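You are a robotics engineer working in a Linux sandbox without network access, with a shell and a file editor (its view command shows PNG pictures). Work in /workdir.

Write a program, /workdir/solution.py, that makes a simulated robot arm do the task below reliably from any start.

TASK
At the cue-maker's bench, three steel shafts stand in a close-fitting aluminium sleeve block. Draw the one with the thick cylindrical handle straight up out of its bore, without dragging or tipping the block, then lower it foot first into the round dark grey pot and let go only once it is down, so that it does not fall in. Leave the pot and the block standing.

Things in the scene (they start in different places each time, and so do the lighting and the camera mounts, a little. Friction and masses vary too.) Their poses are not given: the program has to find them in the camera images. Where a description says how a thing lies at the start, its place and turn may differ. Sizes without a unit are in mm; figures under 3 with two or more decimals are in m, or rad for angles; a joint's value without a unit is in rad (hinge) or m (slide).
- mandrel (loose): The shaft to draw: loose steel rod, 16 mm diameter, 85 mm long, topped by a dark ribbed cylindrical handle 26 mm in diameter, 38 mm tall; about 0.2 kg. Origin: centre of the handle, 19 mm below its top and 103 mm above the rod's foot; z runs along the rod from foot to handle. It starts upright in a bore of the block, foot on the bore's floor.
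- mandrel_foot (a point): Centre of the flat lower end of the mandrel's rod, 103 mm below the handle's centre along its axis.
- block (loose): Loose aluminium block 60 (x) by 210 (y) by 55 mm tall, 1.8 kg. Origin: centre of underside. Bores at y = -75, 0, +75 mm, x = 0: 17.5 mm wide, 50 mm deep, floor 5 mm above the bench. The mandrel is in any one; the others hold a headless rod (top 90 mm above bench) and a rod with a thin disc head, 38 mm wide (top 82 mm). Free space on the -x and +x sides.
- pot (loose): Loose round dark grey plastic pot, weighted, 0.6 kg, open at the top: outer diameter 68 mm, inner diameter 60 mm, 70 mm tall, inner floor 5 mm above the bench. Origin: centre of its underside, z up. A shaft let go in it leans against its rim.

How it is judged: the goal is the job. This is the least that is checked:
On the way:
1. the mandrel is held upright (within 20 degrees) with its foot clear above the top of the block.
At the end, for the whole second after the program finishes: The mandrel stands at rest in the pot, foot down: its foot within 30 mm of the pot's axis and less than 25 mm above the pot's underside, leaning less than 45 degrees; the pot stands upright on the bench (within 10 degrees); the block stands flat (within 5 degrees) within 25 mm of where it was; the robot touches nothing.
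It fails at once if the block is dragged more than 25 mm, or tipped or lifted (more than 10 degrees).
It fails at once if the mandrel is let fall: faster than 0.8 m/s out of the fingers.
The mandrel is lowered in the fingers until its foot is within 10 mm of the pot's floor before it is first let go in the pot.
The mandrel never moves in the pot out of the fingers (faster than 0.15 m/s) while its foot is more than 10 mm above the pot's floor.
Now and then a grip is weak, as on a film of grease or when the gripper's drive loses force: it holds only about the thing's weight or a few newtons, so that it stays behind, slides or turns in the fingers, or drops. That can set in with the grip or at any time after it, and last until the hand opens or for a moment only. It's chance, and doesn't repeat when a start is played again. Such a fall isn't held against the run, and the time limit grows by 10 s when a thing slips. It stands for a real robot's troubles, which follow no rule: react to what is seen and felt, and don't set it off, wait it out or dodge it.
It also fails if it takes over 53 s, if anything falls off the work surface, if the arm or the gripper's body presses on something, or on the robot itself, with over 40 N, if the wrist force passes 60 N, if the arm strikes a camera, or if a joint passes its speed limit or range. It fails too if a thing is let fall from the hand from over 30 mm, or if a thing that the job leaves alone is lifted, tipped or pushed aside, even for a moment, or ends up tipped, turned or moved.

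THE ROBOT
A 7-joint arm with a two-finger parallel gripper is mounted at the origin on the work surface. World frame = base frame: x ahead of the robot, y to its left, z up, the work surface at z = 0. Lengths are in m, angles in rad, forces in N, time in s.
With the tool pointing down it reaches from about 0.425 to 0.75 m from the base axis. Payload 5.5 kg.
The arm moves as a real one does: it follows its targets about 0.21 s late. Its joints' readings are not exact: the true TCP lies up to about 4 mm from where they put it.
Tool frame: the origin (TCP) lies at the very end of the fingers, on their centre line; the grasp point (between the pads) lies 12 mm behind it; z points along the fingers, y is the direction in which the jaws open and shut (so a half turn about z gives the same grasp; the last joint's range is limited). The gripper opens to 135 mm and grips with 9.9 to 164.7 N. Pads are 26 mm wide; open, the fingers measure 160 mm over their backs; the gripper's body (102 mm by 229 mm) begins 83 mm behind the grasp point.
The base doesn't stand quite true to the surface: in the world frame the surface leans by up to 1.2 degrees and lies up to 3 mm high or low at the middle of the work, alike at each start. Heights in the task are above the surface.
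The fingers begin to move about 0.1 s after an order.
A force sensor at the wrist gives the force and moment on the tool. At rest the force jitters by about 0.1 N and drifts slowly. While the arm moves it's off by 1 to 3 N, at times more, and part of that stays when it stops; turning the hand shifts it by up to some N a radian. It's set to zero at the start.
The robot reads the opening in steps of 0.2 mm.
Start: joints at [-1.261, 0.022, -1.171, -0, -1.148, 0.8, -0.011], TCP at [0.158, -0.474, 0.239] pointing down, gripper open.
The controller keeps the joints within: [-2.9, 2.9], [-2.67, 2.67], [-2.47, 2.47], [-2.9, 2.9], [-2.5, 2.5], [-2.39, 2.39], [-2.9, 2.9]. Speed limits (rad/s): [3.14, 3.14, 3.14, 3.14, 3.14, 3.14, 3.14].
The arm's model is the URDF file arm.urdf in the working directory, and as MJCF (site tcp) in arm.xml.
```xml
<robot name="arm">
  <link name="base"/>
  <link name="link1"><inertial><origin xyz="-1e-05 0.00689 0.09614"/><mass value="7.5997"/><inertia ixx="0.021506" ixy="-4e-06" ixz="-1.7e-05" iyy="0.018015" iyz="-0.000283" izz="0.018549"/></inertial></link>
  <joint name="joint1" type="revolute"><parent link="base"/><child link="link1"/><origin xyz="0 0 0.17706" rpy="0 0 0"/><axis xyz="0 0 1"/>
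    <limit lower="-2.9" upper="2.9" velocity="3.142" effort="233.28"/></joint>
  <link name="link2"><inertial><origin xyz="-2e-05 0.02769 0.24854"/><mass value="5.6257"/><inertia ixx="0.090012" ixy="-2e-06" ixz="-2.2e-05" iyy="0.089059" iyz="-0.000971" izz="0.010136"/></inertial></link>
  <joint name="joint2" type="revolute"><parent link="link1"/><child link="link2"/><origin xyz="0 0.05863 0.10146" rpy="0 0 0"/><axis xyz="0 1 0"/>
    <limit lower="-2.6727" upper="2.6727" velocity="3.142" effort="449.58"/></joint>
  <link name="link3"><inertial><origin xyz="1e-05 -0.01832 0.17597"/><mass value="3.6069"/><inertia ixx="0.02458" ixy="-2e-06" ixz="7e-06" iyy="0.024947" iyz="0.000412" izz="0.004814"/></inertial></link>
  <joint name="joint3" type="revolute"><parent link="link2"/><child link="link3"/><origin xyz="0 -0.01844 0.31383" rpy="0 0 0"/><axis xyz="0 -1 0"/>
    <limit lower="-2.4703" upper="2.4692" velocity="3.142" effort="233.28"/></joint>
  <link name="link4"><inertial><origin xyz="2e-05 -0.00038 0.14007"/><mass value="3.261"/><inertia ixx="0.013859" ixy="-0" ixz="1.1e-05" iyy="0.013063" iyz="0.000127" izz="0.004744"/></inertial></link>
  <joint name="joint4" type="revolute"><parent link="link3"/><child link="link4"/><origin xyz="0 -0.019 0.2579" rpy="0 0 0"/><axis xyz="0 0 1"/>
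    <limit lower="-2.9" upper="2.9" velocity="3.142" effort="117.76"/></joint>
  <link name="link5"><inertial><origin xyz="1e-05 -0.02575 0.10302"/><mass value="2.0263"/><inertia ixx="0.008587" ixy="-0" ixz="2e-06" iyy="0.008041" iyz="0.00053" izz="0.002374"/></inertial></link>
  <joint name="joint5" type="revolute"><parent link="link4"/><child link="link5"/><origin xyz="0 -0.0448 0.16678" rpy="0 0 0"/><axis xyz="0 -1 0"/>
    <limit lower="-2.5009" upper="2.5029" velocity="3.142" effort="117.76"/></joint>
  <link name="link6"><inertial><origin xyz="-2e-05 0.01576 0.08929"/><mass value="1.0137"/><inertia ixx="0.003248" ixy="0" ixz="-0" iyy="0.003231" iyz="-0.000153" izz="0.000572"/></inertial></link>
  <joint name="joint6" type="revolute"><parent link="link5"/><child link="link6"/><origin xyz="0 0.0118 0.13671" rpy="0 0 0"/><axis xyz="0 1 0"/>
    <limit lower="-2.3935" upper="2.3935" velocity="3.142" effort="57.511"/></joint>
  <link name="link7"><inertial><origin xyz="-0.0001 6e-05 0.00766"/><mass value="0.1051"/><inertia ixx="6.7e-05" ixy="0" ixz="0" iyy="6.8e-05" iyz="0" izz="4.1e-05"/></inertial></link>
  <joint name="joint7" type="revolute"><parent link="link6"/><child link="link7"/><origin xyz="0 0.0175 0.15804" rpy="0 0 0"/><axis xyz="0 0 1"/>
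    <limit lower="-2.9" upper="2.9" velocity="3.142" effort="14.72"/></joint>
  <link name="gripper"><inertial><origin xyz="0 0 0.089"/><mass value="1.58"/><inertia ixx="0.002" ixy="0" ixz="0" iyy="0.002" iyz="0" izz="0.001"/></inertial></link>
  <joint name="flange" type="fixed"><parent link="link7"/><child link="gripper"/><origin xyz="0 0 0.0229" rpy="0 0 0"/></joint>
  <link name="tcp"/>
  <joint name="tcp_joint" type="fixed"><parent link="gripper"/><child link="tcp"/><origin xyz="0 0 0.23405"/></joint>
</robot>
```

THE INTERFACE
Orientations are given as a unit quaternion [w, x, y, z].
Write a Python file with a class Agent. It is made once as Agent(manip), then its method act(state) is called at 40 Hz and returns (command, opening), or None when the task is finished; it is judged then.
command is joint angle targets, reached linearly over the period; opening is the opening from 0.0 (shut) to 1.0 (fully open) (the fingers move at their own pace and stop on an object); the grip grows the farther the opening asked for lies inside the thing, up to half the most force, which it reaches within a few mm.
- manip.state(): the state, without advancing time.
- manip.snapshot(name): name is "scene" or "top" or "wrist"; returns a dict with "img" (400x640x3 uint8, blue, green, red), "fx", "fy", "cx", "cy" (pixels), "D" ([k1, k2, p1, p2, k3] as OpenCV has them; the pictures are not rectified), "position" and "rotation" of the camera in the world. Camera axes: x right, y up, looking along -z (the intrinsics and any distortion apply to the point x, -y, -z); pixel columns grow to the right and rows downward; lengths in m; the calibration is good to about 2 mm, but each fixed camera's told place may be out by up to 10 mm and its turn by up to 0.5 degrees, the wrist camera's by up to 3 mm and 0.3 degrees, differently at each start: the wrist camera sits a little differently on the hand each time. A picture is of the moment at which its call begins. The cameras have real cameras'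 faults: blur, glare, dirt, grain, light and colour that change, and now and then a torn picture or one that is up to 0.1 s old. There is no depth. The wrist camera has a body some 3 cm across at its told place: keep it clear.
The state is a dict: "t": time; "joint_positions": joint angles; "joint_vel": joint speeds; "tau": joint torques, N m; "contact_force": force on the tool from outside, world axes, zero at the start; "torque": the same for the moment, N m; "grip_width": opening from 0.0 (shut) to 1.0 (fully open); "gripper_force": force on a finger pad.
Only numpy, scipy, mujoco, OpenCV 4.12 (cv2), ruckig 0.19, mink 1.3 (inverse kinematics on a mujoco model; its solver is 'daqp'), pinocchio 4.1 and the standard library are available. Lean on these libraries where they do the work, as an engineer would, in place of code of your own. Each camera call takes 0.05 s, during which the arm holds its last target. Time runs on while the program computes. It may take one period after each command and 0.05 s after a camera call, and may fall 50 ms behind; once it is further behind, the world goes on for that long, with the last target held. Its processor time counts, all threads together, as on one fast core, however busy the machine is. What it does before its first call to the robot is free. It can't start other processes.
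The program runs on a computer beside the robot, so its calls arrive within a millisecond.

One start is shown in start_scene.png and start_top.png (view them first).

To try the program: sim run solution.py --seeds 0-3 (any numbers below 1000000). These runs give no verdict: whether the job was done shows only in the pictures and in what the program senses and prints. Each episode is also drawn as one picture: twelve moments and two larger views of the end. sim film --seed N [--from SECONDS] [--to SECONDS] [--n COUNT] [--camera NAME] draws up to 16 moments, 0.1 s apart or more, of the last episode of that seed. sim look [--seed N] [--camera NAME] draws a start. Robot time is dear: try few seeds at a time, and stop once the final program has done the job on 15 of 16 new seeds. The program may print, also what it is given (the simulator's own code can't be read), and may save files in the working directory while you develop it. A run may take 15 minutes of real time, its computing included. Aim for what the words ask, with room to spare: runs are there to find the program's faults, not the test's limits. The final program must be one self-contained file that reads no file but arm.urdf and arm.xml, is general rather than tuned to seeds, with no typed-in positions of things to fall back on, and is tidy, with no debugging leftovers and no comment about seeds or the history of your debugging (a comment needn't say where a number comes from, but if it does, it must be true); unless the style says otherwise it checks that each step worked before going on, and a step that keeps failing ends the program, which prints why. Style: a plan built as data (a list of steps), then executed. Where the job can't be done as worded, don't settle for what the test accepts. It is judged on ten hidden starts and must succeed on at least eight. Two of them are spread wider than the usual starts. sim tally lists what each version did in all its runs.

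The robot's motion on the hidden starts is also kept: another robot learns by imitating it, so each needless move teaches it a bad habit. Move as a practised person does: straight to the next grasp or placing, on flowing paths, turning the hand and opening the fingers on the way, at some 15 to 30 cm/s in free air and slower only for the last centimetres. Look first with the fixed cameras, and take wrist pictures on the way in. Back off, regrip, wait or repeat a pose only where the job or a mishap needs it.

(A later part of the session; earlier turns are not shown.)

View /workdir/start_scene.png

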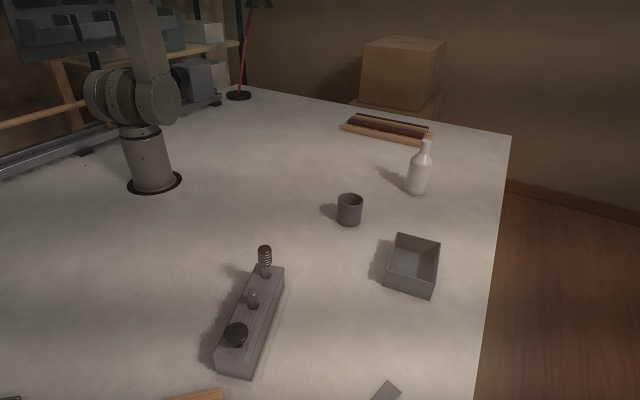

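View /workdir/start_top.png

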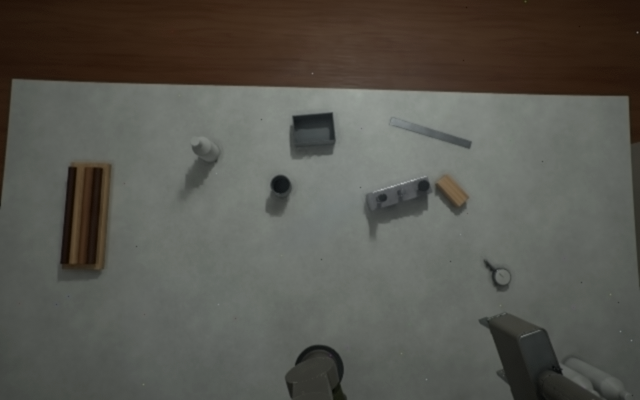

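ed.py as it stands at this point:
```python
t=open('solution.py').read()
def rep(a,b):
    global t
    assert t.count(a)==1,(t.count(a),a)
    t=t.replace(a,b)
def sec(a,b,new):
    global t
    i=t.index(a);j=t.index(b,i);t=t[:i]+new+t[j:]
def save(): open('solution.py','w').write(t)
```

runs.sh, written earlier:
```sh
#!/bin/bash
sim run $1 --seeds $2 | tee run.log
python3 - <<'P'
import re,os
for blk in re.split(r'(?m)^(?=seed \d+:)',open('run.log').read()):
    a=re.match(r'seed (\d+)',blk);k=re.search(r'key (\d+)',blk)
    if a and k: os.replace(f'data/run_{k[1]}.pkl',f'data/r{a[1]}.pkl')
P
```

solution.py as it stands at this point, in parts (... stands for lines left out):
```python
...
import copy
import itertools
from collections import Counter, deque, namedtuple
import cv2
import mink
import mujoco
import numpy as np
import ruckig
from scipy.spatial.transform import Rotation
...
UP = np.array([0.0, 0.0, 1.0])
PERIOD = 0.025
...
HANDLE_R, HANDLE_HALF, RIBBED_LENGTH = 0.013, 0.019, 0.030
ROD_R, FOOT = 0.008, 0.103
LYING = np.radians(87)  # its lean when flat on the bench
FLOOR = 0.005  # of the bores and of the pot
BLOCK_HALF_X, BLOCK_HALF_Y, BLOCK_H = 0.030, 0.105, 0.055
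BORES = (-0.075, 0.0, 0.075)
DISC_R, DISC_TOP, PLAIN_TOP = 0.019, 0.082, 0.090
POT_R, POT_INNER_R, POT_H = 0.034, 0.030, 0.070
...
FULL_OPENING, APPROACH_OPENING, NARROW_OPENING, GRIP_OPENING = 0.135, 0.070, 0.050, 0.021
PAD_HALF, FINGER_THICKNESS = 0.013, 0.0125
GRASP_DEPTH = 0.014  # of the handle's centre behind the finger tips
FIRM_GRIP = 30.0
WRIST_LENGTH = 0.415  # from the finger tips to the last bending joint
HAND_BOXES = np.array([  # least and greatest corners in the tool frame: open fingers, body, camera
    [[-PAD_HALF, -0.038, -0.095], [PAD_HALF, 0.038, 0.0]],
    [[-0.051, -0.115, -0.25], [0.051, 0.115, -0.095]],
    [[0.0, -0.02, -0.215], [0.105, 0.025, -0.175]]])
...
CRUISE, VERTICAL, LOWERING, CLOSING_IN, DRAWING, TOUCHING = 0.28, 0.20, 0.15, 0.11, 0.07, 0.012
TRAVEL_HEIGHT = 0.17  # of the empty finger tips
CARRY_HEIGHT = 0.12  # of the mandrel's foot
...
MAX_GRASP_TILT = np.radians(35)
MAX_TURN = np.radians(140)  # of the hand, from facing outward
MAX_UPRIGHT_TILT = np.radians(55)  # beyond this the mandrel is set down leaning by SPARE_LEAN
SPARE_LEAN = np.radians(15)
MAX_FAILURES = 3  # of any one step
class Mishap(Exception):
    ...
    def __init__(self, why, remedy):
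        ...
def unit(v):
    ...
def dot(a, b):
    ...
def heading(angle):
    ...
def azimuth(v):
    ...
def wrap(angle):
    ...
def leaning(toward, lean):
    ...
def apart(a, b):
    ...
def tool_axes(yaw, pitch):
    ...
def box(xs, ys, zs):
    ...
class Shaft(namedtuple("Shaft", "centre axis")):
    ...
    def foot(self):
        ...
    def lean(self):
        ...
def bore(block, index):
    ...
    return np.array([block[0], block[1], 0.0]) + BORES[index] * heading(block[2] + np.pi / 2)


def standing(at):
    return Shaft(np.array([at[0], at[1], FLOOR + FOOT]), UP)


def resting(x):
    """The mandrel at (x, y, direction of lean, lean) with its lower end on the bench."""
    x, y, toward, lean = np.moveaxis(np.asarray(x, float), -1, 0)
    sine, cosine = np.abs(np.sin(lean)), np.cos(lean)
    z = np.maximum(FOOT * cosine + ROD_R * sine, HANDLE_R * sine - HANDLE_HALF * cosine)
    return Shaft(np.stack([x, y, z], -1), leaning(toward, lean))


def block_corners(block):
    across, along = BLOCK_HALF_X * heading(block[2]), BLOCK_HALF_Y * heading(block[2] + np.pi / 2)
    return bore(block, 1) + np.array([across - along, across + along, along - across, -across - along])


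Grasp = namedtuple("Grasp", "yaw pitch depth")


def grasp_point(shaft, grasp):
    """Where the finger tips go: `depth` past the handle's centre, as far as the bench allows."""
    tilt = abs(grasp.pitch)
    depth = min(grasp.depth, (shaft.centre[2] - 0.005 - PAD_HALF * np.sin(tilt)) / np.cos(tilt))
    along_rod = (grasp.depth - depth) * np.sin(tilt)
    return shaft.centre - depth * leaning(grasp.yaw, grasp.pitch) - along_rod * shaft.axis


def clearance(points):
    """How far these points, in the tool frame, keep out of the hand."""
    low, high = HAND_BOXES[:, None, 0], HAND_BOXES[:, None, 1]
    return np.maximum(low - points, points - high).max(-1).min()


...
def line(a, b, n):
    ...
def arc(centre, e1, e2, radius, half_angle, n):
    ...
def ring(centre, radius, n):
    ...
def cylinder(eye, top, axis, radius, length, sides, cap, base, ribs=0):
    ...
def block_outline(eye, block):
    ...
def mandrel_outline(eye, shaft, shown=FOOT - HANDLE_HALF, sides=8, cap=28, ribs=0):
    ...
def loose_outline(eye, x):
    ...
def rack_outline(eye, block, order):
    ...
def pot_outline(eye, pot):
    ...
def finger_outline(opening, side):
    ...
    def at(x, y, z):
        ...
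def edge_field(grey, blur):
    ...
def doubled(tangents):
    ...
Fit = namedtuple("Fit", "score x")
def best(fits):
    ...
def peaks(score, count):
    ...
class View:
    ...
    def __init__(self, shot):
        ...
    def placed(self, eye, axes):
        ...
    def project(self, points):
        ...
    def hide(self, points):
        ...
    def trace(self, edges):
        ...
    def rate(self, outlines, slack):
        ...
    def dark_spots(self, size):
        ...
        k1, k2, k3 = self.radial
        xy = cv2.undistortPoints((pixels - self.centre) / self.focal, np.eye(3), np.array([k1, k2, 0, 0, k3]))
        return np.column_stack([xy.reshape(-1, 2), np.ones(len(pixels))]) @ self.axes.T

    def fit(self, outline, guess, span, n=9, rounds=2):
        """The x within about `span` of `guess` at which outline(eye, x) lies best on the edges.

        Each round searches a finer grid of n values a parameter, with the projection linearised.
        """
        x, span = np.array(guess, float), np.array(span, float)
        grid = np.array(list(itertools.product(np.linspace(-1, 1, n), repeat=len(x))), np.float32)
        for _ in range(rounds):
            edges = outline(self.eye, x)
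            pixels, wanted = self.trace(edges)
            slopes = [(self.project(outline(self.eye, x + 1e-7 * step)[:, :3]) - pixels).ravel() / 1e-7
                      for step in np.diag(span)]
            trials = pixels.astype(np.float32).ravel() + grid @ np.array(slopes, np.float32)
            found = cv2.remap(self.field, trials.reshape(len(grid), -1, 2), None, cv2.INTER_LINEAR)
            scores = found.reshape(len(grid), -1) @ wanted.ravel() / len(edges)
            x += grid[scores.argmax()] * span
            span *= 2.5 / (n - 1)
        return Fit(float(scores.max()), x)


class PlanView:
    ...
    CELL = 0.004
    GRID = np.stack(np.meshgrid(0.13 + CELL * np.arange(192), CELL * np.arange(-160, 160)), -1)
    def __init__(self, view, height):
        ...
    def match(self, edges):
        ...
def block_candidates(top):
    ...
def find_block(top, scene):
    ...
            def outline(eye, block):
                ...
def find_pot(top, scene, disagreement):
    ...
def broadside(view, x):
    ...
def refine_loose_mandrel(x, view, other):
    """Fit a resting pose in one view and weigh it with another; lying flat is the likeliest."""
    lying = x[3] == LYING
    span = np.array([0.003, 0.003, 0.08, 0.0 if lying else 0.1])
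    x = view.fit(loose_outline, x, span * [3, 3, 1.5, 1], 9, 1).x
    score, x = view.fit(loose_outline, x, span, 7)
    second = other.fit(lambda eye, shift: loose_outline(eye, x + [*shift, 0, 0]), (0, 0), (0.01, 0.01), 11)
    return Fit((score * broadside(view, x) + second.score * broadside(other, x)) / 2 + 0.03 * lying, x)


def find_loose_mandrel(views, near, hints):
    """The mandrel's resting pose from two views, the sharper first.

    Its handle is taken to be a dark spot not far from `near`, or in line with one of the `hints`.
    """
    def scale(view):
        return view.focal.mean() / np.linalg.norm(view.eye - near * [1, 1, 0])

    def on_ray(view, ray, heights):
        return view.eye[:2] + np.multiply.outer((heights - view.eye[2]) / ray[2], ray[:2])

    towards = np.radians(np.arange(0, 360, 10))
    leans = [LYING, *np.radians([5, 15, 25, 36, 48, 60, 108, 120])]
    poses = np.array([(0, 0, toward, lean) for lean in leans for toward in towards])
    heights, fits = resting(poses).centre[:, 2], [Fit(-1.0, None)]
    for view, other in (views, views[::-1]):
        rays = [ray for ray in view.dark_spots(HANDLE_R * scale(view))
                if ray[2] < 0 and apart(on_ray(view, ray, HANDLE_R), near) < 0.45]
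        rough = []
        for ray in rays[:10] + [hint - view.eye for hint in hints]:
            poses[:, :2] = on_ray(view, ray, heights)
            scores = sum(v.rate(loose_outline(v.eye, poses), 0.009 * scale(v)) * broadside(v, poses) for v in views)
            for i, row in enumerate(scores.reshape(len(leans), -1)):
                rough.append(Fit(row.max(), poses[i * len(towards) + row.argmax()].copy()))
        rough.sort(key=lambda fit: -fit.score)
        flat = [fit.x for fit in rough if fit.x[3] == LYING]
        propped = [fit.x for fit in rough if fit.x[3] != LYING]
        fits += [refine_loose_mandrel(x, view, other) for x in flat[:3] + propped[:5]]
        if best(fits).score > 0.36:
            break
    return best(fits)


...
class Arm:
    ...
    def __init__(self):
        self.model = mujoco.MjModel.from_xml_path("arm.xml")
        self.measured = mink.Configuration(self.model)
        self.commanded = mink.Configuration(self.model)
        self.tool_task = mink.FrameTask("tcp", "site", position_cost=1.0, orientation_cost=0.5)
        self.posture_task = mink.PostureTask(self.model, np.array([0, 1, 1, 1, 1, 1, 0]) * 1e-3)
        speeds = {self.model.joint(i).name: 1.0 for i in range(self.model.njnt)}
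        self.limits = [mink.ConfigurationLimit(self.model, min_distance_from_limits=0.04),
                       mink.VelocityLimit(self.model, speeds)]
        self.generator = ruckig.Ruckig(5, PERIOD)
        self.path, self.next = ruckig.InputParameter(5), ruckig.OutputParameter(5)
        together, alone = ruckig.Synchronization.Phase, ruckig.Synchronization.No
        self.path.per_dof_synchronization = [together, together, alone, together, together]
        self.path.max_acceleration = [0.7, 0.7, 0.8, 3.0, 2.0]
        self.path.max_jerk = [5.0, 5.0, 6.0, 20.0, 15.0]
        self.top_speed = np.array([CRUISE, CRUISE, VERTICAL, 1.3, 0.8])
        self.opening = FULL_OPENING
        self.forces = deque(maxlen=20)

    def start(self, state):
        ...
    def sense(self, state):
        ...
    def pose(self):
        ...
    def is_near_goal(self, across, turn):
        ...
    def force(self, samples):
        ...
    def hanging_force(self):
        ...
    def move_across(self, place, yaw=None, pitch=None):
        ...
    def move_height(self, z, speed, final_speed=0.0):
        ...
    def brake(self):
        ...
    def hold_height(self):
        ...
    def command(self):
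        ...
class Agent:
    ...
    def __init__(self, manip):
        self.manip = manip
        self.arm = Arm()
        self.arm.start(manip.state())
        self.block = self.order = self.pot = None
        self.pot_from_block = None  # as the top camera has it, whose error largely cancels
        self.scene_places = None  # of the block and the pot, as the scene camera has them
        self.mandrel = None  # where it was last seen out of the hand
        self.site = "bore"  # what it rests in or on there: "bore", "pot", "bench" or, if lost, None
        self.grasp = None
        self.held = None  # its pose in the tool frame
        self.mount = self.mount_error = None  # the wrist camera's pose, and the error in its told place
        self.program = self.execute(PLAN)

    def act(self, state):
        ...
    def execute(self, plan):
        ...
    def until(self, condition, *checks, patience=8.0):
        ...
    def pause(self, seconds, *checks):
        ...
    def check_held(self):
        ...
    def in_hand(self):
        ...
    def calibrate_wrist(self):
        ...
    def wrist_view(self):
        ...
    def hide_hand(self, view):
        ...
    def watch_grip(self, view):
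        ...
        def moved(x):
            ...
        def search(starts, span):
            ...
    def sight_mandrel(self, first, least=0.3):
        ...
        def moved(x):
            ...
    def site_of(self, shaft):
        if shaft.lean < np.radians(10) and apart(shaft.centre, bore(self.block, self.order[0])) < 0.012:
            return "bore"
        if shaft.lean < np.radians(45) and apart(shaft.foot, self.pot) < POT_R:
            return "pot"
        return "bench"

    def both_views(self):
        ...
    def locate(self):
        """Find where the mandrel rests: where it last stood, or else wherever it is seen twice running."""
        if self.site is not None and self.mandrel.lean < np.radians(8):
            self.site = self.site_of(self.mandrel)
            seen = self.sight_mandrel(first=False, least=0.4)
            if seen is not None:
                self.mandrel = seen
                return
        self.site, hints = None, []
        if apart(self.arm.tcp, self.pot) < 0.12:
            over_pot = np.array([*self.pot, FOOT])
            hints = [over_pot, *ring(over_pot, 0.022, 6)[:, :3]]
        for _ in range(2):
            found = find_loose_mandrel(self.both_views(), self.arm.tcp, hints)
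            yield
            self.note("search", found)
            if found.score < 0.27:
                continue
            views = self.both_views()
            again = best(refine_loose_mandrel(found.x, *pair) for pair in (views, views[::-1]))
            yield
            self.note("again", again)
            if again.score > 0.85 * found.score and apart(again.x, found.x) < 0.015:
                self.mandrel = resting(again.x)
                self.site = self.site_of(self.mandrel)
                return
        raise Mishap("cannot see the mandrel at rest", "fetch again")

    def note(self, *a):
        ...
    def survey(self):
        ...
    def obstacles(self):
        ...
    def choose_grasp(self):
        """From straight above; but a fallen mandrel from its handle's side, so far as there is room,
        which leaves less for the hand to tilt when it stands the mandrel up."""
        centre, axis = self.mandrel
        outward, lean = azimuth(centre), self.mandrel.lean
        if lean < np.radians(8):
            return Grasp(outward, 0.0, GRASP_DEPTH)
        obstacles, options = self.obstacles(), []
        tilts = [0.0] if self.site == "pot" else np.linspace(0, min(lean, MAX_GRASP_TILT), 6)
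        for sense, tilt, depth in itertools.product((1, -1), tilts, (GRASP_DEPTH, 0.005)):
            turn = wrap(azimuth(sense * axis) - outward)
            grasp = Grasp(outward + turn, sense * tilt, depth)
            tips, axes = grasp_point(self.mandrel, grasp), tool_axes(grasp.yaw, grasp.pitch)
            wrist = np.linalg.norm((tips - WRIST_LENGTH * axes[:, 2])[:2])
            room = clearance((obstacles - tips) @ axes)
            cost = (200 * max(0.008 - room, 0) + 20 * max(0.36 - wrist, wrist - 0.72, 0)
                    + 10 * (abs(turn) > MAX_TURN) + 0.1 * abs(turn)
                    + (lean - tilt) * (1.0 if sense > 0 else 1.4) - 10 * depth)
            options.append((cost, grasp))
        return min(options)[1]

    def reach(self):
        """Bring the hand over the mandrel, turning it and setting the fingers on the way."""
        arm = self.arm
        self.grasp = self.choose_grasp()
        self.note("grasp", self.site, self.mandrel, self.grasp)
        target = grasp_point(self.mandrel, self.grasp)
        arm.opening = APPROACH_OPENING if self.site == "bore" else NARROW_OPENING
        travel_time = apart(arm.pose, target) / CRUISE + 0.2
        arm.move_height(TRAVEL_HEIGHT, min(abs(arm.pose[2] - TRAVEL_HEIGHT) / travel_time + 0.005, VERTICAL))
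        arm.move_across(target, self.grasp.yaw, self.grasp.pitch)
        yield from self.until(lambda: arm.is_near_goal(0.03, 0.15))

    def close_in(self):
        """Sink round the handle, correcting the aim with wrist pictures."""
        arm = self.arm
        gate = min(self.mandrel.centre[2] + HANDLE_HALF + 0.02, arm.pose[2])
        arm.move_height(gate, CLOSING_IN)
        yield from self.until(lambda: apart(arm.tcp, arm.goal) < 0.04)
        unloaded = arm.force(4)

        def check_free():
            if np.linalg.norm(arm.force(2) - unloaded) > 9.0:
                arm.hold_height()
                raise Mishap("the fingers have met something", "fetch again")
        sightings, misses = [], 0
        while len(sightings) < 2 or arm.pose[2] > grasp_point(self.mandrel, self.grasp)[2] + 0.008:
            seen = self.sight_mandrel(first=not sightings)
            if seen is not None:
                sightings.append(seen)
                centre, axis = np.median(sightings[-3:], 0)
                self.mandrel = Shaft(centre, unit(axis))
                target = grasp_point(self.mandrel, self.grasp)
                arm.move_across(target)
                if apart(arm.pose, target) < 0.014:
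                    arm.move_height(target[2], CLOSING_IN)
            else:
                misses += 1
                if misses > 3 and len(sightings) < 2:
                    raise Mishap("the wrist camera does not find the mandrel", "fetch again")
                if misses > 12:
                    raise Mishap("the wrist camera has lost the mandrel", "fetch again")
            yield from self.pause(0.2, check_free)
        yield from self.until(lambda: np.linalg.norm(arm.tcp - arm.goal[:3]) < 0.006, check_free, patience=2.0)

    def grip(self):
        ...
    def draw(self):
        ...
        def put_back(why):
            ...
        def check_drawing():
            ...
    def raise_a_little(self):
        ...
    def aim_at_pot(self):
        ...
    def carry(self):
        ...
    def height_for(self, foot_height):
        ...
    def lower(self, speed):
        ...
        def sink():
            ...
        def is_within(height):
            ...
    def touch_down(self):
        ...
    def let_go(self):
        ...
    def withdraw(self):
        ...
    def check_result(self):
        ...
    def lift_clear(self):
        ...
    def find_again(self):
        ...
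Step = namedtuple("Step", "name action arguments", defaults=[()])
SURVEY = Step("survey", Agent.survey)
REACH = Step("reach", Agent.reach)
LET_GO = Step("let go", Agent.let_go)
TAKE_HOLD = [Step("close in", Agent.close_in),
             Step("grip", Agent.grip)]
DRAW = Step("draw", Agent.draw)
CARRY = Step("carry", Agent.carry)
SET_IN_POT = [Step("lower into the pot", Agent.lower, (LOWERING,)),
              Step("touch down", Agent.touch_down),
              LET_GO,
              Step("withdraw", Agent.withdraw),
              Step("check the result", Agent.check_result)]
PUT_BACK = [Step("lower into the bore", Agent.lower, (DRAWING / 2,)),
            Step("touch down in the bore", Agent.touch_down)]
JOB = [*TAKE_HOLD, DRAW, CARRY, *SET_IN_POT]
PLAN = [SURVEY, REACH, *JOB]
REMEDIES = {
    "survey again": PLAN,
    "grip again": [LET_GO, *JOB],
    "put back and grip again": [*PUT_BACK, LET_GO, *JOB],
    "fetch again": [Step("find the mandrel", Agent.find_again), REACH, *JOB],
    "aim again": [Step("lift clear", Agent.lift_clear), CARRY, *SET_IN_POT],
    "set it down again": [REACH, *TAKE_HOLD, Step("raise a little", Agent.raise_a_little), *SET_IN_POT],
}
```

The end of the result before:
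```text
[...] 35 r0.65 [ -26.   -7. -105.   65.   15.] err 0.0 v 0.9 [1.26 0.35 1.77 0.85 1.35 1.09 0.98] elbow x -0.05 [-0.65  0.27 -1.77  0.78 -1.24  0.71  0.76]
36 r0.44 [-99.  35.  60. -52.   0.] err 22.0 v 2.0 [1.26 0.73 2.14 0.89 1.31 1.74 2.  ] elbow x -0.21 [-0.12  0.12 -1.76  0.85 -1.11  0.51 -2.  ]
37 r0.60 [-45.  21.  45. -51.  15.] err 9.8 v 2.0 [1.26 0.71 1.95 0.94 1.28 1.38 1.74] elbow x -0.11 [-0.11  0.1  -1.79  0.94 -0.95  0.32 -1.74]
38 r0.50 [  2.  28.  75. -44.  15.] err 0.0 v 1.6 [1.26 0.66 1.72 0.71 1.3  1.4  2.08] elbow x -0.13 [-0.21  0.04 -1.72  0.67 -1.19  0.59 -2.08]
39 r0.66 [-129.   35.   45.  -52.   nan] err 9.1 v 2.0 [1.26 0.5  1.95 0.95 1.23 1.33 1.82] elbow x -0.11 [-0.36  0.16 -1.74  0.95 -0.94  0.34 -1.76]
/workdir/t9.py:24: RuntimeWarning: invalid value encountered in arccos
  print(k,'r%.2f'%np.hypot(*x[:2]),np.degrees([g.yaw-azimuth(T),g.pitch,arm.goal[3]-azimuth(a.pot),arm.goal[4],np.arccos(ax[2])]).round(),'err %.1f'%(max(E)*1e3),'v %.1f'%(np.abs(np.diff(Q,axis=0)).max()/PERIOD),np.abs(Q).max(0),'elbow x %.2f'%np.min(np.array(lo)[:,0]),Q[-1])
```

```bash
cd /workdir; python3 - <<'E'
from ed import *
rep('VERTICAL, 1.3, 0.8]','VERTICAL, 0.85, 0.55]')
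rep('np.array([0, 1, 1, 1, 1, 1, 0]) * 1e-3','np.array([0, 2, 1, 1, 1, 1, 0]) * 1e-3')
save()
E
OMP_NUM_THREADS=1 python3 t9.py 2>&1 | cut -c1-110; cat solution.py wrap.py > dev.py; cat dev.py drop.py > devdrop.py; ./runs.sh devdrop.py 6-7 | grep -v ' mandrel (\| grip ('
```

```text
/workdir/t9.py:24: RuntimeWarning: invalid value encountered in arccos
  print(k,'r%.2f'%np.hypot(*x[:2]),np.degrees([g.yaw-azimuth(T),g.pitch,arm.goal[3]-azimuth(a.pot),arm.goal[4]
0 r0.65 [-105.   35.   65.  -52.   nan] err 0.0 v 1.5 [1.26 0.47 1.8  0.84 1.46 1.21 2.1 ] elbow x -0.15 [-0.1
1 r0.57 [ 81.  35.  65. -52.  nan] err 0.0 v 0.8 [1.26 0.52 1.79 0.84 1.53 1.16 2.09] elbow x -0.08 [-0.13  0.
2 r0.69 [-137.   35.   50.  -52.   nan] err 0.1 v 1.7 [1.26 0.47 1.84 0.91 1.44 1.17 1.98] elbow x -0.12 [-0.1
3 r0.42 [-39.  35.  45. -52.   0.] err 0.0 v 1.5 [1.26 0.45 1.87 0.94 1.34 1.3  1.81] elbow x -0.10 [-0.3   0.
4 r0.44 [-30.  35.  60. -52.  nan] err 0.0 v 1.4 [1.26 0.53 1.8  0.87 1.45 1.41 2.02] elbow x -0.13 [-0.3   0.
5 r0.47 [-13.  35.  45. -52.   0.] err 0.0 v 1.0 [1.26 0.67 1.75 0.96 1.41 1.59 1.76] elbow x -0.04 [-0.16  0.
6 r0.65 [-13.   7.  50. -65.  15.] err 0.0 v 1.4 [1.26 0.6  1.88 1.13 1.32 1.37 2.1 ] elbow x -0.07 [-0.5   0.
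7 r0.51 [ -22.  -21. -135.   51.   15.] err 0.0 v 1.6 [1.26 0.48 1.97 0.94 1.36 1.2  1.69] elbow x -0.10 [-0.0
8 r0.49 [-84.  35.  45. -52.   0.] err 0.1 v 1.9 [1.26 0.31 1.82 0.95 1.4  1.11 1.79] elbow x -0.10 [-0.21  0.
9 r0.40 [ -24.   -7. -135.   65.   15.] err 0.0 v 1.1 [1.26 0.33 1.93 1.22 1.47 1.08 1.4 ] elbow x -0.11 [-0.1
10 r0.58 [ -8.  21.  55. -51.  15.] err 0.0 v 1.2 [1.26 0.68 1.84 0.88 1.26 1.59 1.92] elbow x -0.07 [-0.51  0
11 r0.41 [  11.   -7. -130.   65.   15.] err 0.0 v 1.2 [1.26 0.35 1.92 1.12 1.45 1.2  1.28] elbow x -0.10 [-0.
12 r0.51 [-63.  35.  55. -52.   0.] err 0.1 v 1.6 [1.26 0.54 1.79 0.89 1.4  1.31 1.93] elbow x -0.11 [-0.19  0
13 r0.51 [-23.  28.  65. -44.  15.] err 0.0 v 1.4 [1.26 0.62 1.77 0.75 1.55 1.51 1.94] elbow x -0.09 [-0.02  0
14 r0.45 [-29.  35.  60. -52.   0.] err 0.0 v 1.3 [1.26 0.57 1.8  0.87 1.49 1.45 2.02] elbow x -0.13 [-0.24  0
15 r0.46 [-104.   35.   45.  -52.    0.] err 0.6 v 2.0 [1.26 0.42 1.86 0.96 1.3  1.17 1.75] elbow x -0.11 [-0.
16 r0.47 [-87.  35.  45. -52.  nan] err 0.0 v 1.5 [1.26 0.38 1.78 0.95 1.4  1.04 1.77] elbow x -0.12 [-0.14  0
17 r0.67 [110.  35.  45. -52.  nan] err 0.0 v 0.8 [1.26 0.64 1.75 0.96 1.3  1.36 1.76] elbow x -0.00 [-0.24  0
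18 r0.73 [  24.  -35. -130.   52.    0.] err 0.0 v 1.6 [1.26 0.41 1.85 0.91 1.45 1.21 1.46] elbow x -0.05 [-0.
19 r0.56 [-116.   35.   65.  -52.    0.] err 0.1 v 1.8 [1.26 0.51 1.8  0.83 1.47 1.   2.1 ] elbow x -0.16 [-0.
20 r0.54 [ 60.  35.  65. -52.  nan] err 0.0 v 0.8 [1.26 0.64 1.76 0.84 1.4  1.41 2.08] elbow x -0.04 [-0.13  0
21 r0.60 [-67.  28.  55. -44.  15.] err 0.0 v 1.3 [1.26 0.64 1.78 0.77 1.36 1.4  1.78] elbow x -0.08 [-0.21 -0
22 r0.46 [ 13.  28.  65. -44.  15.] err 0.0 v 1.0 [1.26 0.5  1.75 0.75 1.49 1.39 1.93] elbow x -0.11 [-0.02  0
23 r0.47 [ 56.  35.  45. -52.  nan] err 0.0 v 0.6 [1.26 0.5  1.85 0.95 1.29 1.27 1.8 ] elbow x -0.01 [-0.46  0
24 r0.38 [-88.  35.  70. -52.  nan] err 0.1 v 1.8 [1.26 0.59 1.78 0.8  1.61 0.85 2.17] elbow x -0.18 [-0.37  0
25 r0.52 [-52.  35.  45. -52.  nan] err 0.0 v 1.8 [1.26 0.64 1.6  0.96 1.35 1.49 1.7 ] elbow x -0.03 [-0.06  0
26 r0.59 [ -10.  -28. -120.   44.   15.] err 0.0 v 0.8 [1.26 0.28 1.97 0.77 1.48 0.86 1.48] elbow x -0.06 [-0.
27 r0.46 [  25.  -14. -125.   58.   15.] err 0.0 v 1.0 [1.26 0.38 1.93 0.97 1.47 1.24 1.31] elbow x -0.10 [-0.
28 r0.56 [ -12.  -21. -110.   51.   15.] err 0.0 v 1.1 [1.26 0.25 1.88 0.82 1.47 1.05 1.22] elbow x -0.08 [-0.
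29 r0.38 [ 77.  21.  70. -51.  15.] err 0.0 v 0.7 [1.26 0.23 1.78 0.81 1.44 0.86 2.12] elbow x -0.07 [-0.33  0
30 r0.39 [113.  35.  50. -52.  nan] err 0.0 v 0.8 [1.26 0.28 2.03 0.92 1.51 0.86 1.87] elbow x -0.07 [-0.15  0
31 r0.45 [-113.   35.   60.  -52.   nan] err 0.4 v 2.0 [1.26 0.66 1.95 0.87 1.41 0.89 2.02] elbow x -0.19 [-0.
32 r0.58 [  29.  -35. -110.   52.    0.] err 0.1 v 1.8 [1.26 0.32 2.03 0.81 1.46 1.11 1.25] elbow x -0.09 [-0.
33 r0.70 [-128.   28.   50.  -44.   15.] err 0.0 v 1.2 [1.26 0.35 1.76 0.79 1.49 1.08 1.93] elbow x -0.11 [ 0.
34 r0.47 [-42.  14.  45. -58.  15.] err 0.1 v 1.6 [1.26 0.45 1.83 1.08 1.37 1.   1.9 ] elbow x -0.14 [-0.14  0
35 r0.65 [ -26.   -7. -105.   65.   15.] err 0.0 v 0.7 [1.26 0.31 1.81 0.86 1.41 1.18 0.98] elbow x -0.04 [-0.
36 r0.44 [-99.  35.  60. -52.   0.] err 0.1 v 1.8 [1.26 0.46 1.78 0.87 1.47 0.91 2.  ] elbow x -0.14 [-0.11  0
37 r0.60 [-45.  21.  45. -51.  15.] err 0.1 v 1.7 [1.26 0.65 1.8  0.94 1.4  1.49 1.74] elbow x -0.07 [-0.1   0
38 r0.50 [  2.  28.  75. -44.  15.] err 0.0 v 1.0 [1.26 0.6  1.72 0.71 1.52 1.51 2.08] elbow x -0.10 [-0.21  0
39 r0.66 [-129.   35.   45.  -52.   nan] err 0.1 v 1.6 [1.26 0.45 1.75 0.96 1.31 1.16 1.82] elbow x -0.07 [-0.
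seed 6: stopped at 19.43 s: the force at the wrist passed 60 N (19.43 s, 3.48 s of it while the program computed)
  peaks (forces smoothed over 0.04 s; joint_speed as a share of its limit): {'wrist_N': 65.27, 'joint_speed': 0.28}
  printed:
      0.03 survey 0.6841405630111694 (0.52 (array([ 0.5283, -0.1752,  2.8722]), array([ 0.5313, -0.1712,  2.888 ]), (2, 0, 1))) (0.72 (array([0.506 , 0.3348]), array([0.5058, 0.3514])))
      0.03 grasp bore Shaft(centre=array([ 0.5104, -0.2457,  0.108 ]), axis=array([0., 0., 1.])) Grasp(yaw=np.float64(-0.4486167363553444), pitch=0.0, depth=0.014)
      2.20 rack (0.43 [ 0.5326 -0.1773  2.8457])
      3.92 gripped 0.02508626812666469 63.40667814016342
    FORCED DROP after 0.2
    5.7 s, 'carry': the mandrel is out of the fingers
      7.02 search (0.30 [ 0.5342 -0.1458  1.3618  1.5184])
      7.14 again (0.30 [ 0.5342 -0.1458  1.3618  1.5184])
      7.14 grasp bench Shaft(centre=array([ 0.5342, -0.1458,  0.0134]), axis=array([0.2072, 0.9769, 0.0523])) Grasp(yaw=np.float64(1.3618189570185644), pitch=np.float64(0.12217304763960306), depth=0.014)
    9.7 s, 'close in': the wrist camera does not find the mandrel
      11.88 search (0.30 [ 0.5293 -0.1129  1.2862  1.5184])
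      12.00 again (0.30 [ 0.5356 -0.1119  1.2973  1.5184])
      12.00 grasp bench Shaft(centre=array([ 0.5356, -0.1119,  0.0134]), axis=array([0.2697, 0.9615, 0.0523])) Grasp(yaw=np.float64(1.297286032415178), pitch=np.float64(0.6108652381980153), depth=0.014)
    14.4 s, 'close in': the fingers have met something
      17.26 search (0.29 [ 0.5157 -0.1574  1.4997  1.8072])
      17.38 again (0.29 [ 0.5267 -0.1581  1.5041  1.8072])
      17.38 grasp bench Shaft(centre=array([ 0.5267, -0.1581,  0.0171]), axis=array([ 0.0648,  0.97  , -0.2342])) Grasp(yaw=np.float64(1.504129663505826), pitch=np.float64(0.6108652381980153), depth=0.005)
    19.4 s, 'close in': the fingers have met something
    Giving up: 'close in' keeps failing.
seed 7: ran (20.91 s, 0.53 s of it while the program computed)
  peaks (forces smoothed over 0.04 s; joint_speed as a share of its limit): {'wrist_N': 13.87, 'joint_speed': 0.24}
  printed:
      0.03 survey 0.7642222046852112 (0.57 (array([ 0.5949, -0.196 ,  1.9917]), array([ 0.5918, -0.1885,  2.0011]), (1, 2, 0))) (0.76 (array([0.406 , 0.2888]), array([0.3994, 0.3076])))
      0.03 grasp bore Shaft(centre=array([ 0.5934, -0.1922,  0.108 ]), axis=array([0., 0., 1.])) Grasp(yaw=np.float64(-0.31330674804820324), pitch=0.0, depth=0.014)
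      2.55 rack (0.47 [ 0.5968 -0.1979  1.991 ])
      4.20 gripped 0.02508626812666469 62.96351004391909
    FORCED DROP after 0.8
    6.6 s, 'carry': the mandrel is out of the fingers
      7.71 search (0.37 [0.4966 0.0617 1.9843 1.5184])
      7.83 again (0.38 [0.4956 0.0647 1.9732 1.5184])
      7.83 grasp bench Shaft(centre=array([0.4956, 0.0647, 0.0134]), axis=array([-0.3911,  0.9189,  0.0523])) Grasp(yaw=np.float64(1.9731955121165534), pitch=np.float64(0.6108652381980153), depth=0.014)
      12.61 gripped 0.02508626812666469 64.24296107143164
      16.21 pot (0.47 [0.4074 0.2951]) [-0.0005  0.0082]
      16.38 pot (0.51 [0.4065 0.2933]) [-0.0014  0.0063]
      16.56 pot (0.59 [0.407  0.2951]) [-0.0009  0.0082]
      18.46 down [0.407  0.2954 0.0098] [-0.5474 -1.0672 14.0849]
    Done: the mandrel stands in the pot.
    key 4322707
seed 6 drawn, picture: /workdir/pics/film_36_6.png
seed 7 drawn, picture: /workdir/pics/film_36_7.png
2 run
```

View /workdir/pics/film_36_6.png

View /workdir/pics/film_36_7.png

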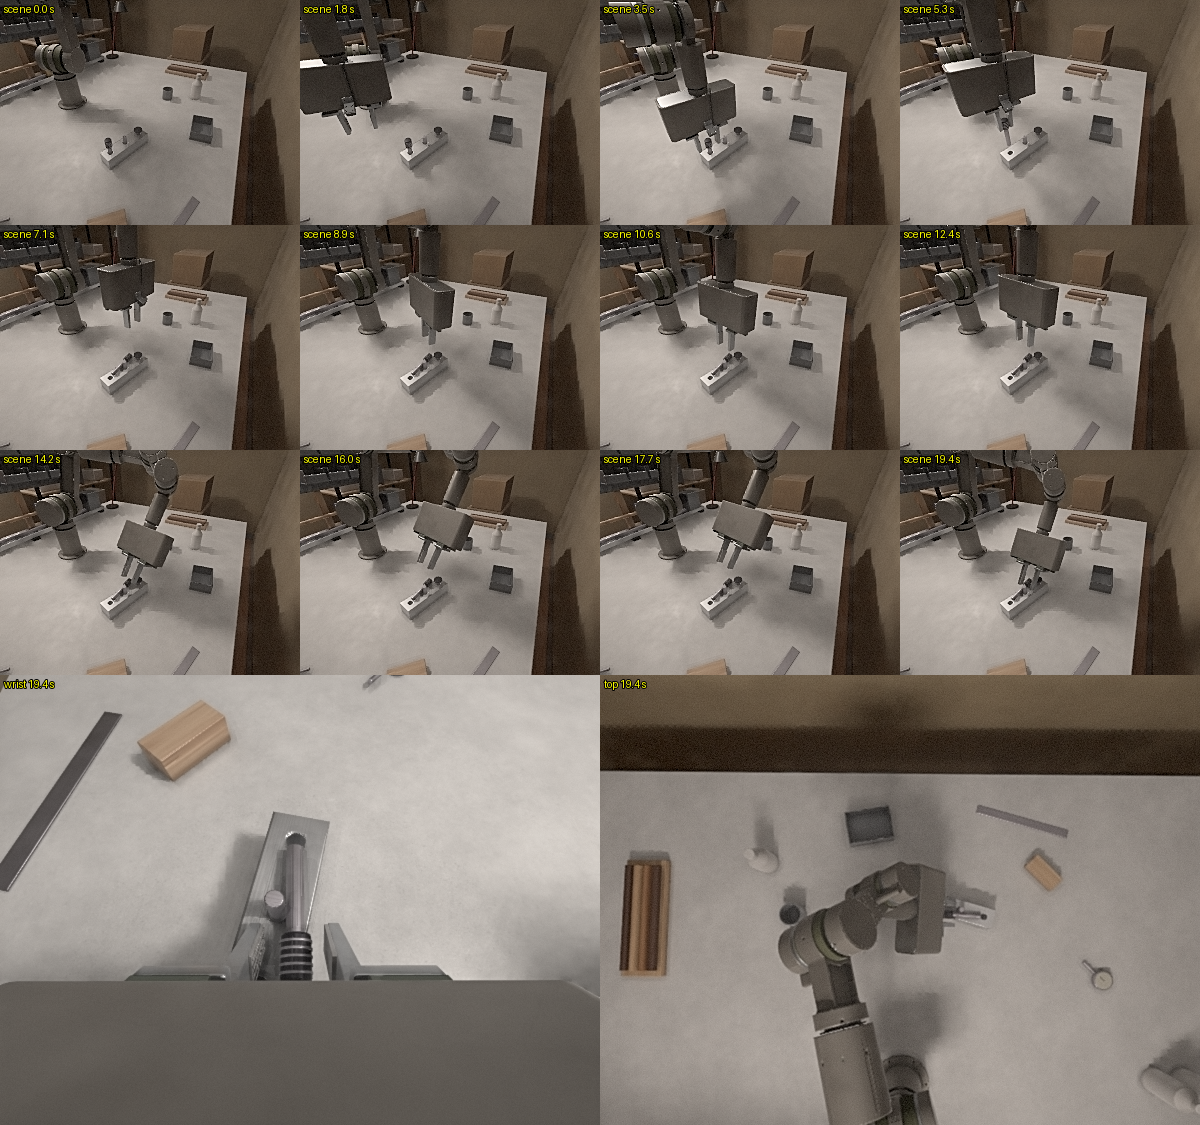

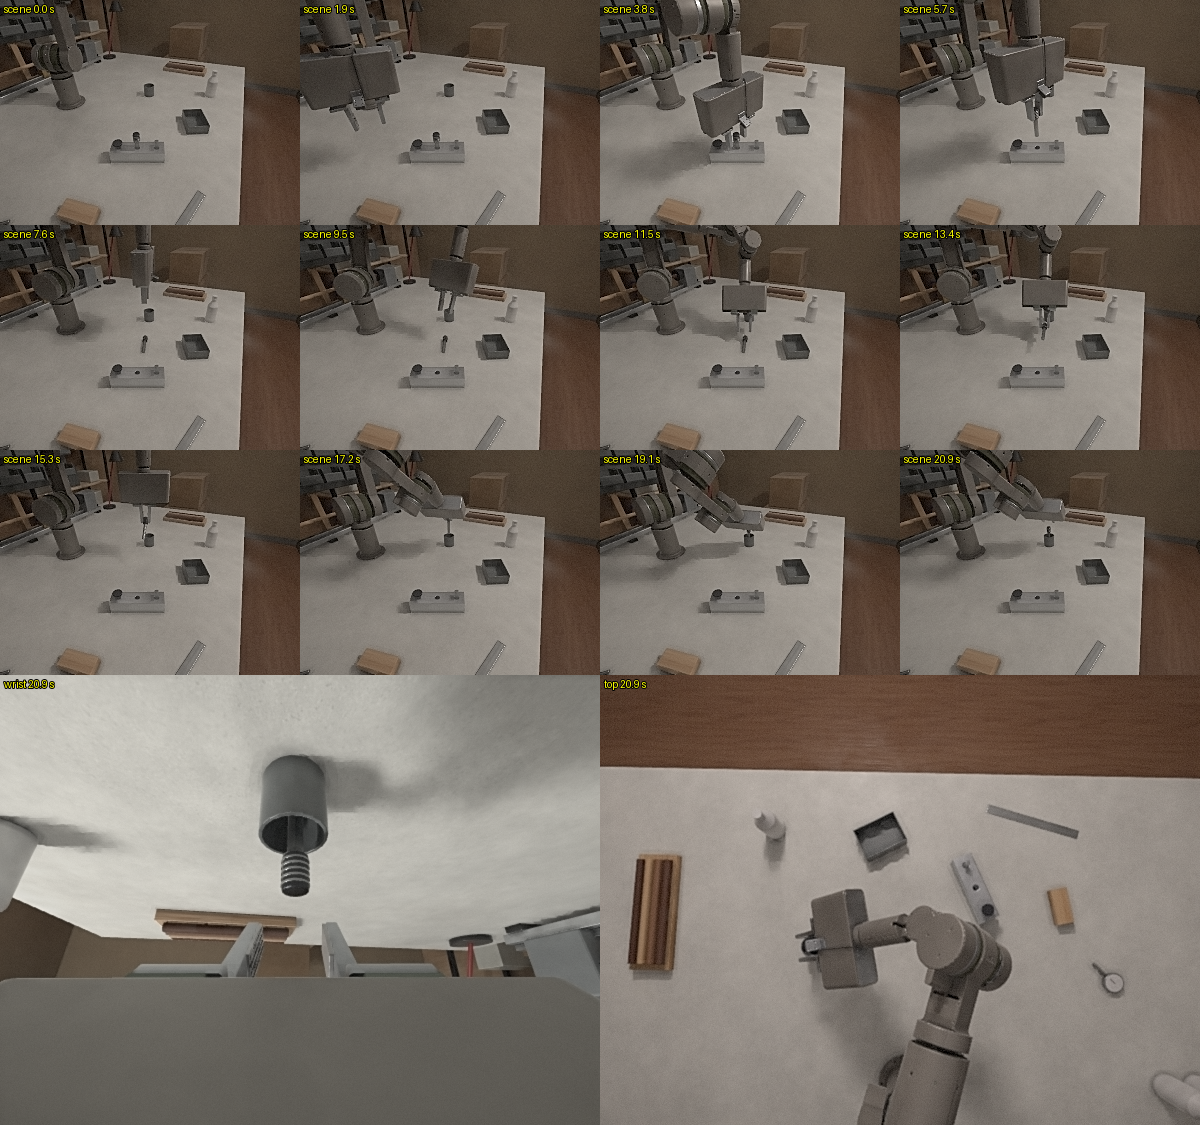

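```bash
cd /workdir; python3 - <<'E'
from ed import *
sec('def resting(x):','def block_corners','''def resting(x):
    """The mandrel at (x, y, direction of lean, lean, level) with its lower end on that level."""
    x, y, toward, lean, level = np.moveaxis(np.asarray(x, float), -1, 0)
    sine, cosine = np.abs(np.sin(lean)), np.cos(lean)
    z = level + np.maximum(FOOT * cosine + ROD_R * sine, HANDLE_R * sine - HANDLE_HALF * cosine)
    return Shaft(np.stack([x, y, z], -1), leaning(toward, lean))


def over_block(points, block, margin):
    offset = points - bore(block, 1)
    return ((np.abs(offset @ heading(block[2])) < BLOCK_HALF_X + margin)
            & (np.abs(offset @ heading(block[2] + np.pi / 2)) < BLOCK_HALF_Y + margin))


def can_rest(x, block):
    """Whether resting poses are borne by the block if they are at its level, and otherwise keep out of it."""
    shaft = resting(x)
    middle = (shaft.centre + shaft.foot) / 2
    inside = sum(over_block(p, block, -0.005) & (p[..., 2] < BLOCK_H - 0.01)
                 for p in (shaft.centre, middle, shaft.foot))
    in_bore = np.abs(x[..., 3]) < np.radians(10)
    return np.where(x[..., 4] > 0, over_block(middle, block, 0.02), in_bore | (inside == 0))


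''')
rep('''        Each round searches a finer grid of n values a parameter, with the projection linearised.
        """
        x, span = np.array(guess, float), np.array(span, float)
        grid = np.array(list(itertools.product(np.linspace(-1, 1, n), repeat=len(x))), np.float32)
''','''        Each round searches a finer grid of n values a parameter, with the projection linearised.
        Parameters with no span stay as they are.
        """
        x, spans = np.array(guess, float), np.diag(np.array(span, float))[np.nonzero(span)]
        grid = np.array(list(itertools.product(np.linspace(-1, 1, n), repeat=len(spans))), np.float32)
''')
rep('for step in np.diag(span)]','for step in spans]')
rep('''            x += grid[scores.argmax()] * span
            span *= 2.5 / (n - 1)''','''            x += grid[scores.argmax()] @ spans
            spans *= 2.5 / (n - 1)''')
rep('0.0 if lying else 0.1])','0.0 if lying else 0.1, 0.0])')
rep('span * [3, 3, 1.5, 1], 9','span * [3, 3, 1.5, 1, 0], 9')
rep('''other.fit(lambda eye, shift: loose_outline(eye, x + [*shift, 0, 0]), (0, 0), (0.01, 0.01), 11)''','other.fit(loose_outline, x, (0.01, 0.01, 0, 0, 0), 11)')
rep('def find_loose_mandrel(views, near, hints):','def find_loose_mandrel(views, block, near, hints):')
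rep('''    leans = [LYING, *np.radians([5, 15, 25, 36, 48, 60, 108, 120])]
    poses = np.array([(0, 0, toward, lean) for lean in leans for toward in towards])
    heights, fits = resting(poses).centre[:, 2], [Fit(-1.0, None)]
''','''    ways = ([(lean, 0.0) for lean in (LYING, *np.radians([5, 15, 25, 36, 48, 60, 108, 120]))]
            + [(lean, BLOCK_H) for lean in (LYING, *np.radians([5, 55, 70, 105]))])
    poses = np.array([[(0, 0, toward, *way) for toward in towards] for way in ways])
    heights, fits = resting(poses).centre[..., 2], [Fit(-1.0, None)]
''')
sec('            poses[:, :2] = on_ray','        rough.sort','''            poses[..., :2] = on_ray(view, ray, heights)
            possible = can_rest(poses, block)
            trials, scores = poses[possible], np.full(possible.shape, -1.0)
            if len(trials):
                scores[possible] = sum(v.rate(loose_outline(v.eye, trials), 0.009 * scale(v)) * broadside(v, trials)
                                       for v in views)
            rough += [Fit(row.max(), xs[row.argmax()].copy()) for row, xs in zip(scores, poses)]
''')
rep('flat[:3] + propped[:5]','flat[:4] + propped[:6]')
rep('find_loose_mandrel(self.both_views(), self.arm.tcp','find_loose_mandrel(self.both_views(), self.block, self.arm.tcp')
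rep('"yaw pitch depth")','"yaw pitch depth level")')
rep('as far as the bench allows.','as far as the level below allows.')
rep('(shaft.centre[2] - 0.005 -','(shaft.centre[2] - grasp.level - 0.005 -')
rep('''Grasp(outward, 0.0, GRASP_DEPTH)
        obstacles, options = self.obstacles(), []
''','''Grasp(outward, 0.0, GRASP_DEPTH, 0.0)
        level = BLOCK_H if centre[2] > BLOCK_H and over_block(centre, self.block, 0.03) else 0.0
        obstacles, options = self.obstacles(), []
''')
rep('sense * tilt, depth)','sense * tilt, depth, level)')
rep('''            options.append((cost, grasp))
        return min(options)[1]''','''            if room > -0.003:
                options.append((cost, grasp))
        if not options:
            raise Mishap("there is no room for the fingers round the handle", "fetch again")
        return min(options)[1]''')
rep('''                    arm.move_height(target[2], CLOSING_IN)''','''                    arm.move_height(target[2], CLOSING_IN if self.site == "bore" else DRAWING)''')
rep('''        gate = min(self.mandrel.centre[2] + HANDLE_HALF + 0.02, arm.pose[2])
        arm.move_height(gate, CLOSING_IN)''','''        gate = self.mandrel.centre[2] + HANDLE_HALF + 0.02
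        arm.move_height(min(max(gate, PLAIN_TOP + 0.01), arm.pose[2]), CLOSING_IN)''')
rep('''        arm.move_height(TRAVEL_HEIGHT, min(abs(arm.pose[2] - TRAVEL_HEIGHT) / travel_time + 0.005, VERTICAL))''','''        height = max(TRAVEL_HEIGHT, self.mandrel.centre[2] + HANDLE_HALF + 0.03)
        arm.move_height(height, min(abs(arm.pose[2] - height) / travel_time + 0.005, VERTICAL))''')
rep('''"bore", "pot", "bench" or, if lost, None''','''"bore", "pot", "loose" or, if lost, None''')
rep('what it rests in or on there:','how it rests there:')
t=t.replace('"bench"','"loose"')
import ed; ed.t=ed.t.replace('"bench"','"loose"')
rep('''        if shaft.lean < np.radians(10) and apart(shaft.centre, bore(self.block, self.order[0])) < 0.012:''','''        if np.linalg.norm(shaft.centre - standing(bore(self.block, self.order[0])).centre) < 0.012:''')
save()
E
grep -n '"bench"' solution.py; cat solution.py wrap.py > dev.py; cat dev.py drop.py > devdrop.py; ./runs.sh devdrop.py 6,9,10,11 | grep -v ' mandrel (\| grip (\|0.03 \| rack'
```

```text
seed 6: ran (21.56 s, 2.93 s of it while the program computed)
  peaks (forces smoothed over 0.04 s; joint_speed as a share of its limit): {'wrist_N': 10.91, 'joint_speed': 0.25}
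  printed:
      4.01 gripped 0.02508626812666469 64.24726059660316
    FORCED DROP after 0.2
    5.8 s, 'carry': the mandrel is out of the fingers
      6.99 search (0.37 [ 0.5154 -0.1453  1.4952  1.5184  0.055 ])
      7.12 again (0.37 [ 0.5148 -0.1453  1.4952  1.5184  0.055 ])
      7.12 grasp loose Shaft(centre=array([ 0.5148, -0.1453,  0.0684]), axis=array([0.0754, 0.9958, 0.0523])) Grasp(yaw=np.float64(1.495240770775749), pitch=np.float64(0.48869219055841223), depth=0.014, level=0.055)
      11.74 gripped 0.02508626812666469 66.62157197424676
      14.64 pot (0.20 [0.5165 0.3421]) [0.0056 0.0094]
      14.82 pot (0.35 [0.5169 0.341 ]) [0.0061 0.0082]
      14.99 pot (0.40 [0.5174 0.3405]) [0.0065 0.0077]
      16.72 down [0.516  0.3329 0.0122] [-0.7629 -0.2983  3.8858]
      20.13 search (0.30 [0.5186 0.379  1.5341 0.4836 0.    ])
      20.26 again (0.29 [0.519  0.3794 1.523  0.5086 0.    ])
    Done: the mandrel stands in the pot.
    key 4738371
seed 9: ran (19.48 s, 0.91 s of it while the program computed)
  peaks (forces smoothed over 0.04 s; joint_speed as a share of its limit): {'wrist_N': 10.65, 'joint_speed': 0.25}
  printed:
      4.21 gripped 0.02508626812666469 63.550053387880325
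    FORCED DROP after 1.3
      6.46 pot (0.62 [0.5268 0.2148]) [0.0047 0.0014]
      6.63 pot (0.61 [0.5268 0.213 ]) [ 0.0047 -0.0005]
      6.81 pot (0.59 [0.5266 0.2127]) [ 0.0044 -0.0007]
    7.1 s, 'lower into the pot': the mandrel is out of the fingers
      8.83 search (0.36 [0.5217 0.1817 1.4552 0.5339 0.    ])
      8.96 again (0.35 [0.5207 0.1827 1.4819 0.5478 0.    ])
      8.96 grasp loose Shaft(centre=array([0.5207, 0.1827, 0.0921]), axis=array([0.0462, 0.5187, 0.8537])) Grasp(yaw=np.float64(1.4819074388331914), pitch=np.float64(0.5477629749968348), depth=0.005, level=0.0)
      12.58 gripped 0.02508626812666469 63.69954323396087
      14.56 pot (0.29 [0.5247 0.2097]) [-0.0021 -0.0051]
      14.73 pot (0.45 [0.5252 0.2148]) [-0.0017  0.    ]
      14.91 pot (0.49 [0.5252 0.2148]) [-0.0017  0.    ]
      17.03 down [0.5262 0.215  0.0059] [-1.6353 -0.6946 10.1988]
    Done: the mandrel stands in the pot.
    key 4513130
seed 10: ran (16.46 s, 0.18 s of it while the program computed)
  peaks (forces smoothed over 0.04 s; joint_speed as a share of its limit): {'wrist_N': 13.38, 'joint_speed': 0.19}
  printed:
      3.93 gripped 0.02508626812666469 64.01628915220499
    FORCED DROP after 0.0
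    5.5 s, 'carry': the mandrel is out of the fingers
      6.73 grasp bore Shaft(centre=array([ 0.4883, -0.2151,  0.108 ]), axis=array([0., 0., 1.])) Grasp(yaw=np.float64(-0.41495862256860294), pitch=0.0, depth=0.014, level=0.0)
      9.21 gripped 0.02508626812666469 64.94858141988516
      11.56 pot (0.66 [0.5268 0.1307]) [0.0077 0.0035]
      11.73 pot (0.64 [0.5259 0.1307]) [0.0068 0.0035]
      11.91 pot (0.65 [0.5251 0.1298]) [0.0061 0.0026]
      13.96 down [0.5273 0.1309 0.007 ] [-1.7077 -0.8028 13.5655]
    Done: the mandrel stands in the pot.
    key 4754953
seed 11: ran (21.86 s, 0.88 s of it while the program computed)
  peaks (forces smoothed over 0.04 s; joint_speed as a share of its limit): {'wrist_N': 6.96, 'joint_speed': 0.24}
  printed:
      3.89 gripped 0.02508626812666469 63.551304414868355
    FORCED DROP after 0.4
    5.9 s, 'carry': the mandrel is out of the fingers
      7.31 search (0.35 [ 0.5555 -0.1136  1.9199  1.5184  0.    ])
      7.43 again (0.33 [ 0.5688 -0.1142  1.8821  1.5184  0.    ])
      7.43 grasp loose Shaft(centre=array([ 0.5688, -0.1142,  0.0134]), axis=array([-0.3059,  0.9506,  0.0523])) Grasp(yaw=np.float64(1.8820843982901188), pitch=np.float64(0.6108652381980153), depth=0.014, level=0.0)
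      13.56 gripped 0.02508626812666469 63.441690215840936
      17.16 pot (0.33 [0.4754 0.3069]) [0.0009 0.0051]
      17.33 pot (0.44 [0.4761 0.3064]) [0.0017 0.0047]
      17.51 pot (0.51 [0.4761 0.3064]) [0.0017 0.0047]
      19.43 down [0.4767 0.307  0.0103] [-0.5632 -1.2492  6.2355]
    Done: the mandrel stands in the pot.
    key 4431590
seed 6 drawn, picture: /workdir/pics/film_40_6.png
seed 9 drawn, picture: /workdir/pics/film_40_9.png
seed 10 drawn, picture: /workdir/pics/film_40_10.png
seed 11 drawn, picture: /workdir/pics/film_40_11.png
4 run
```

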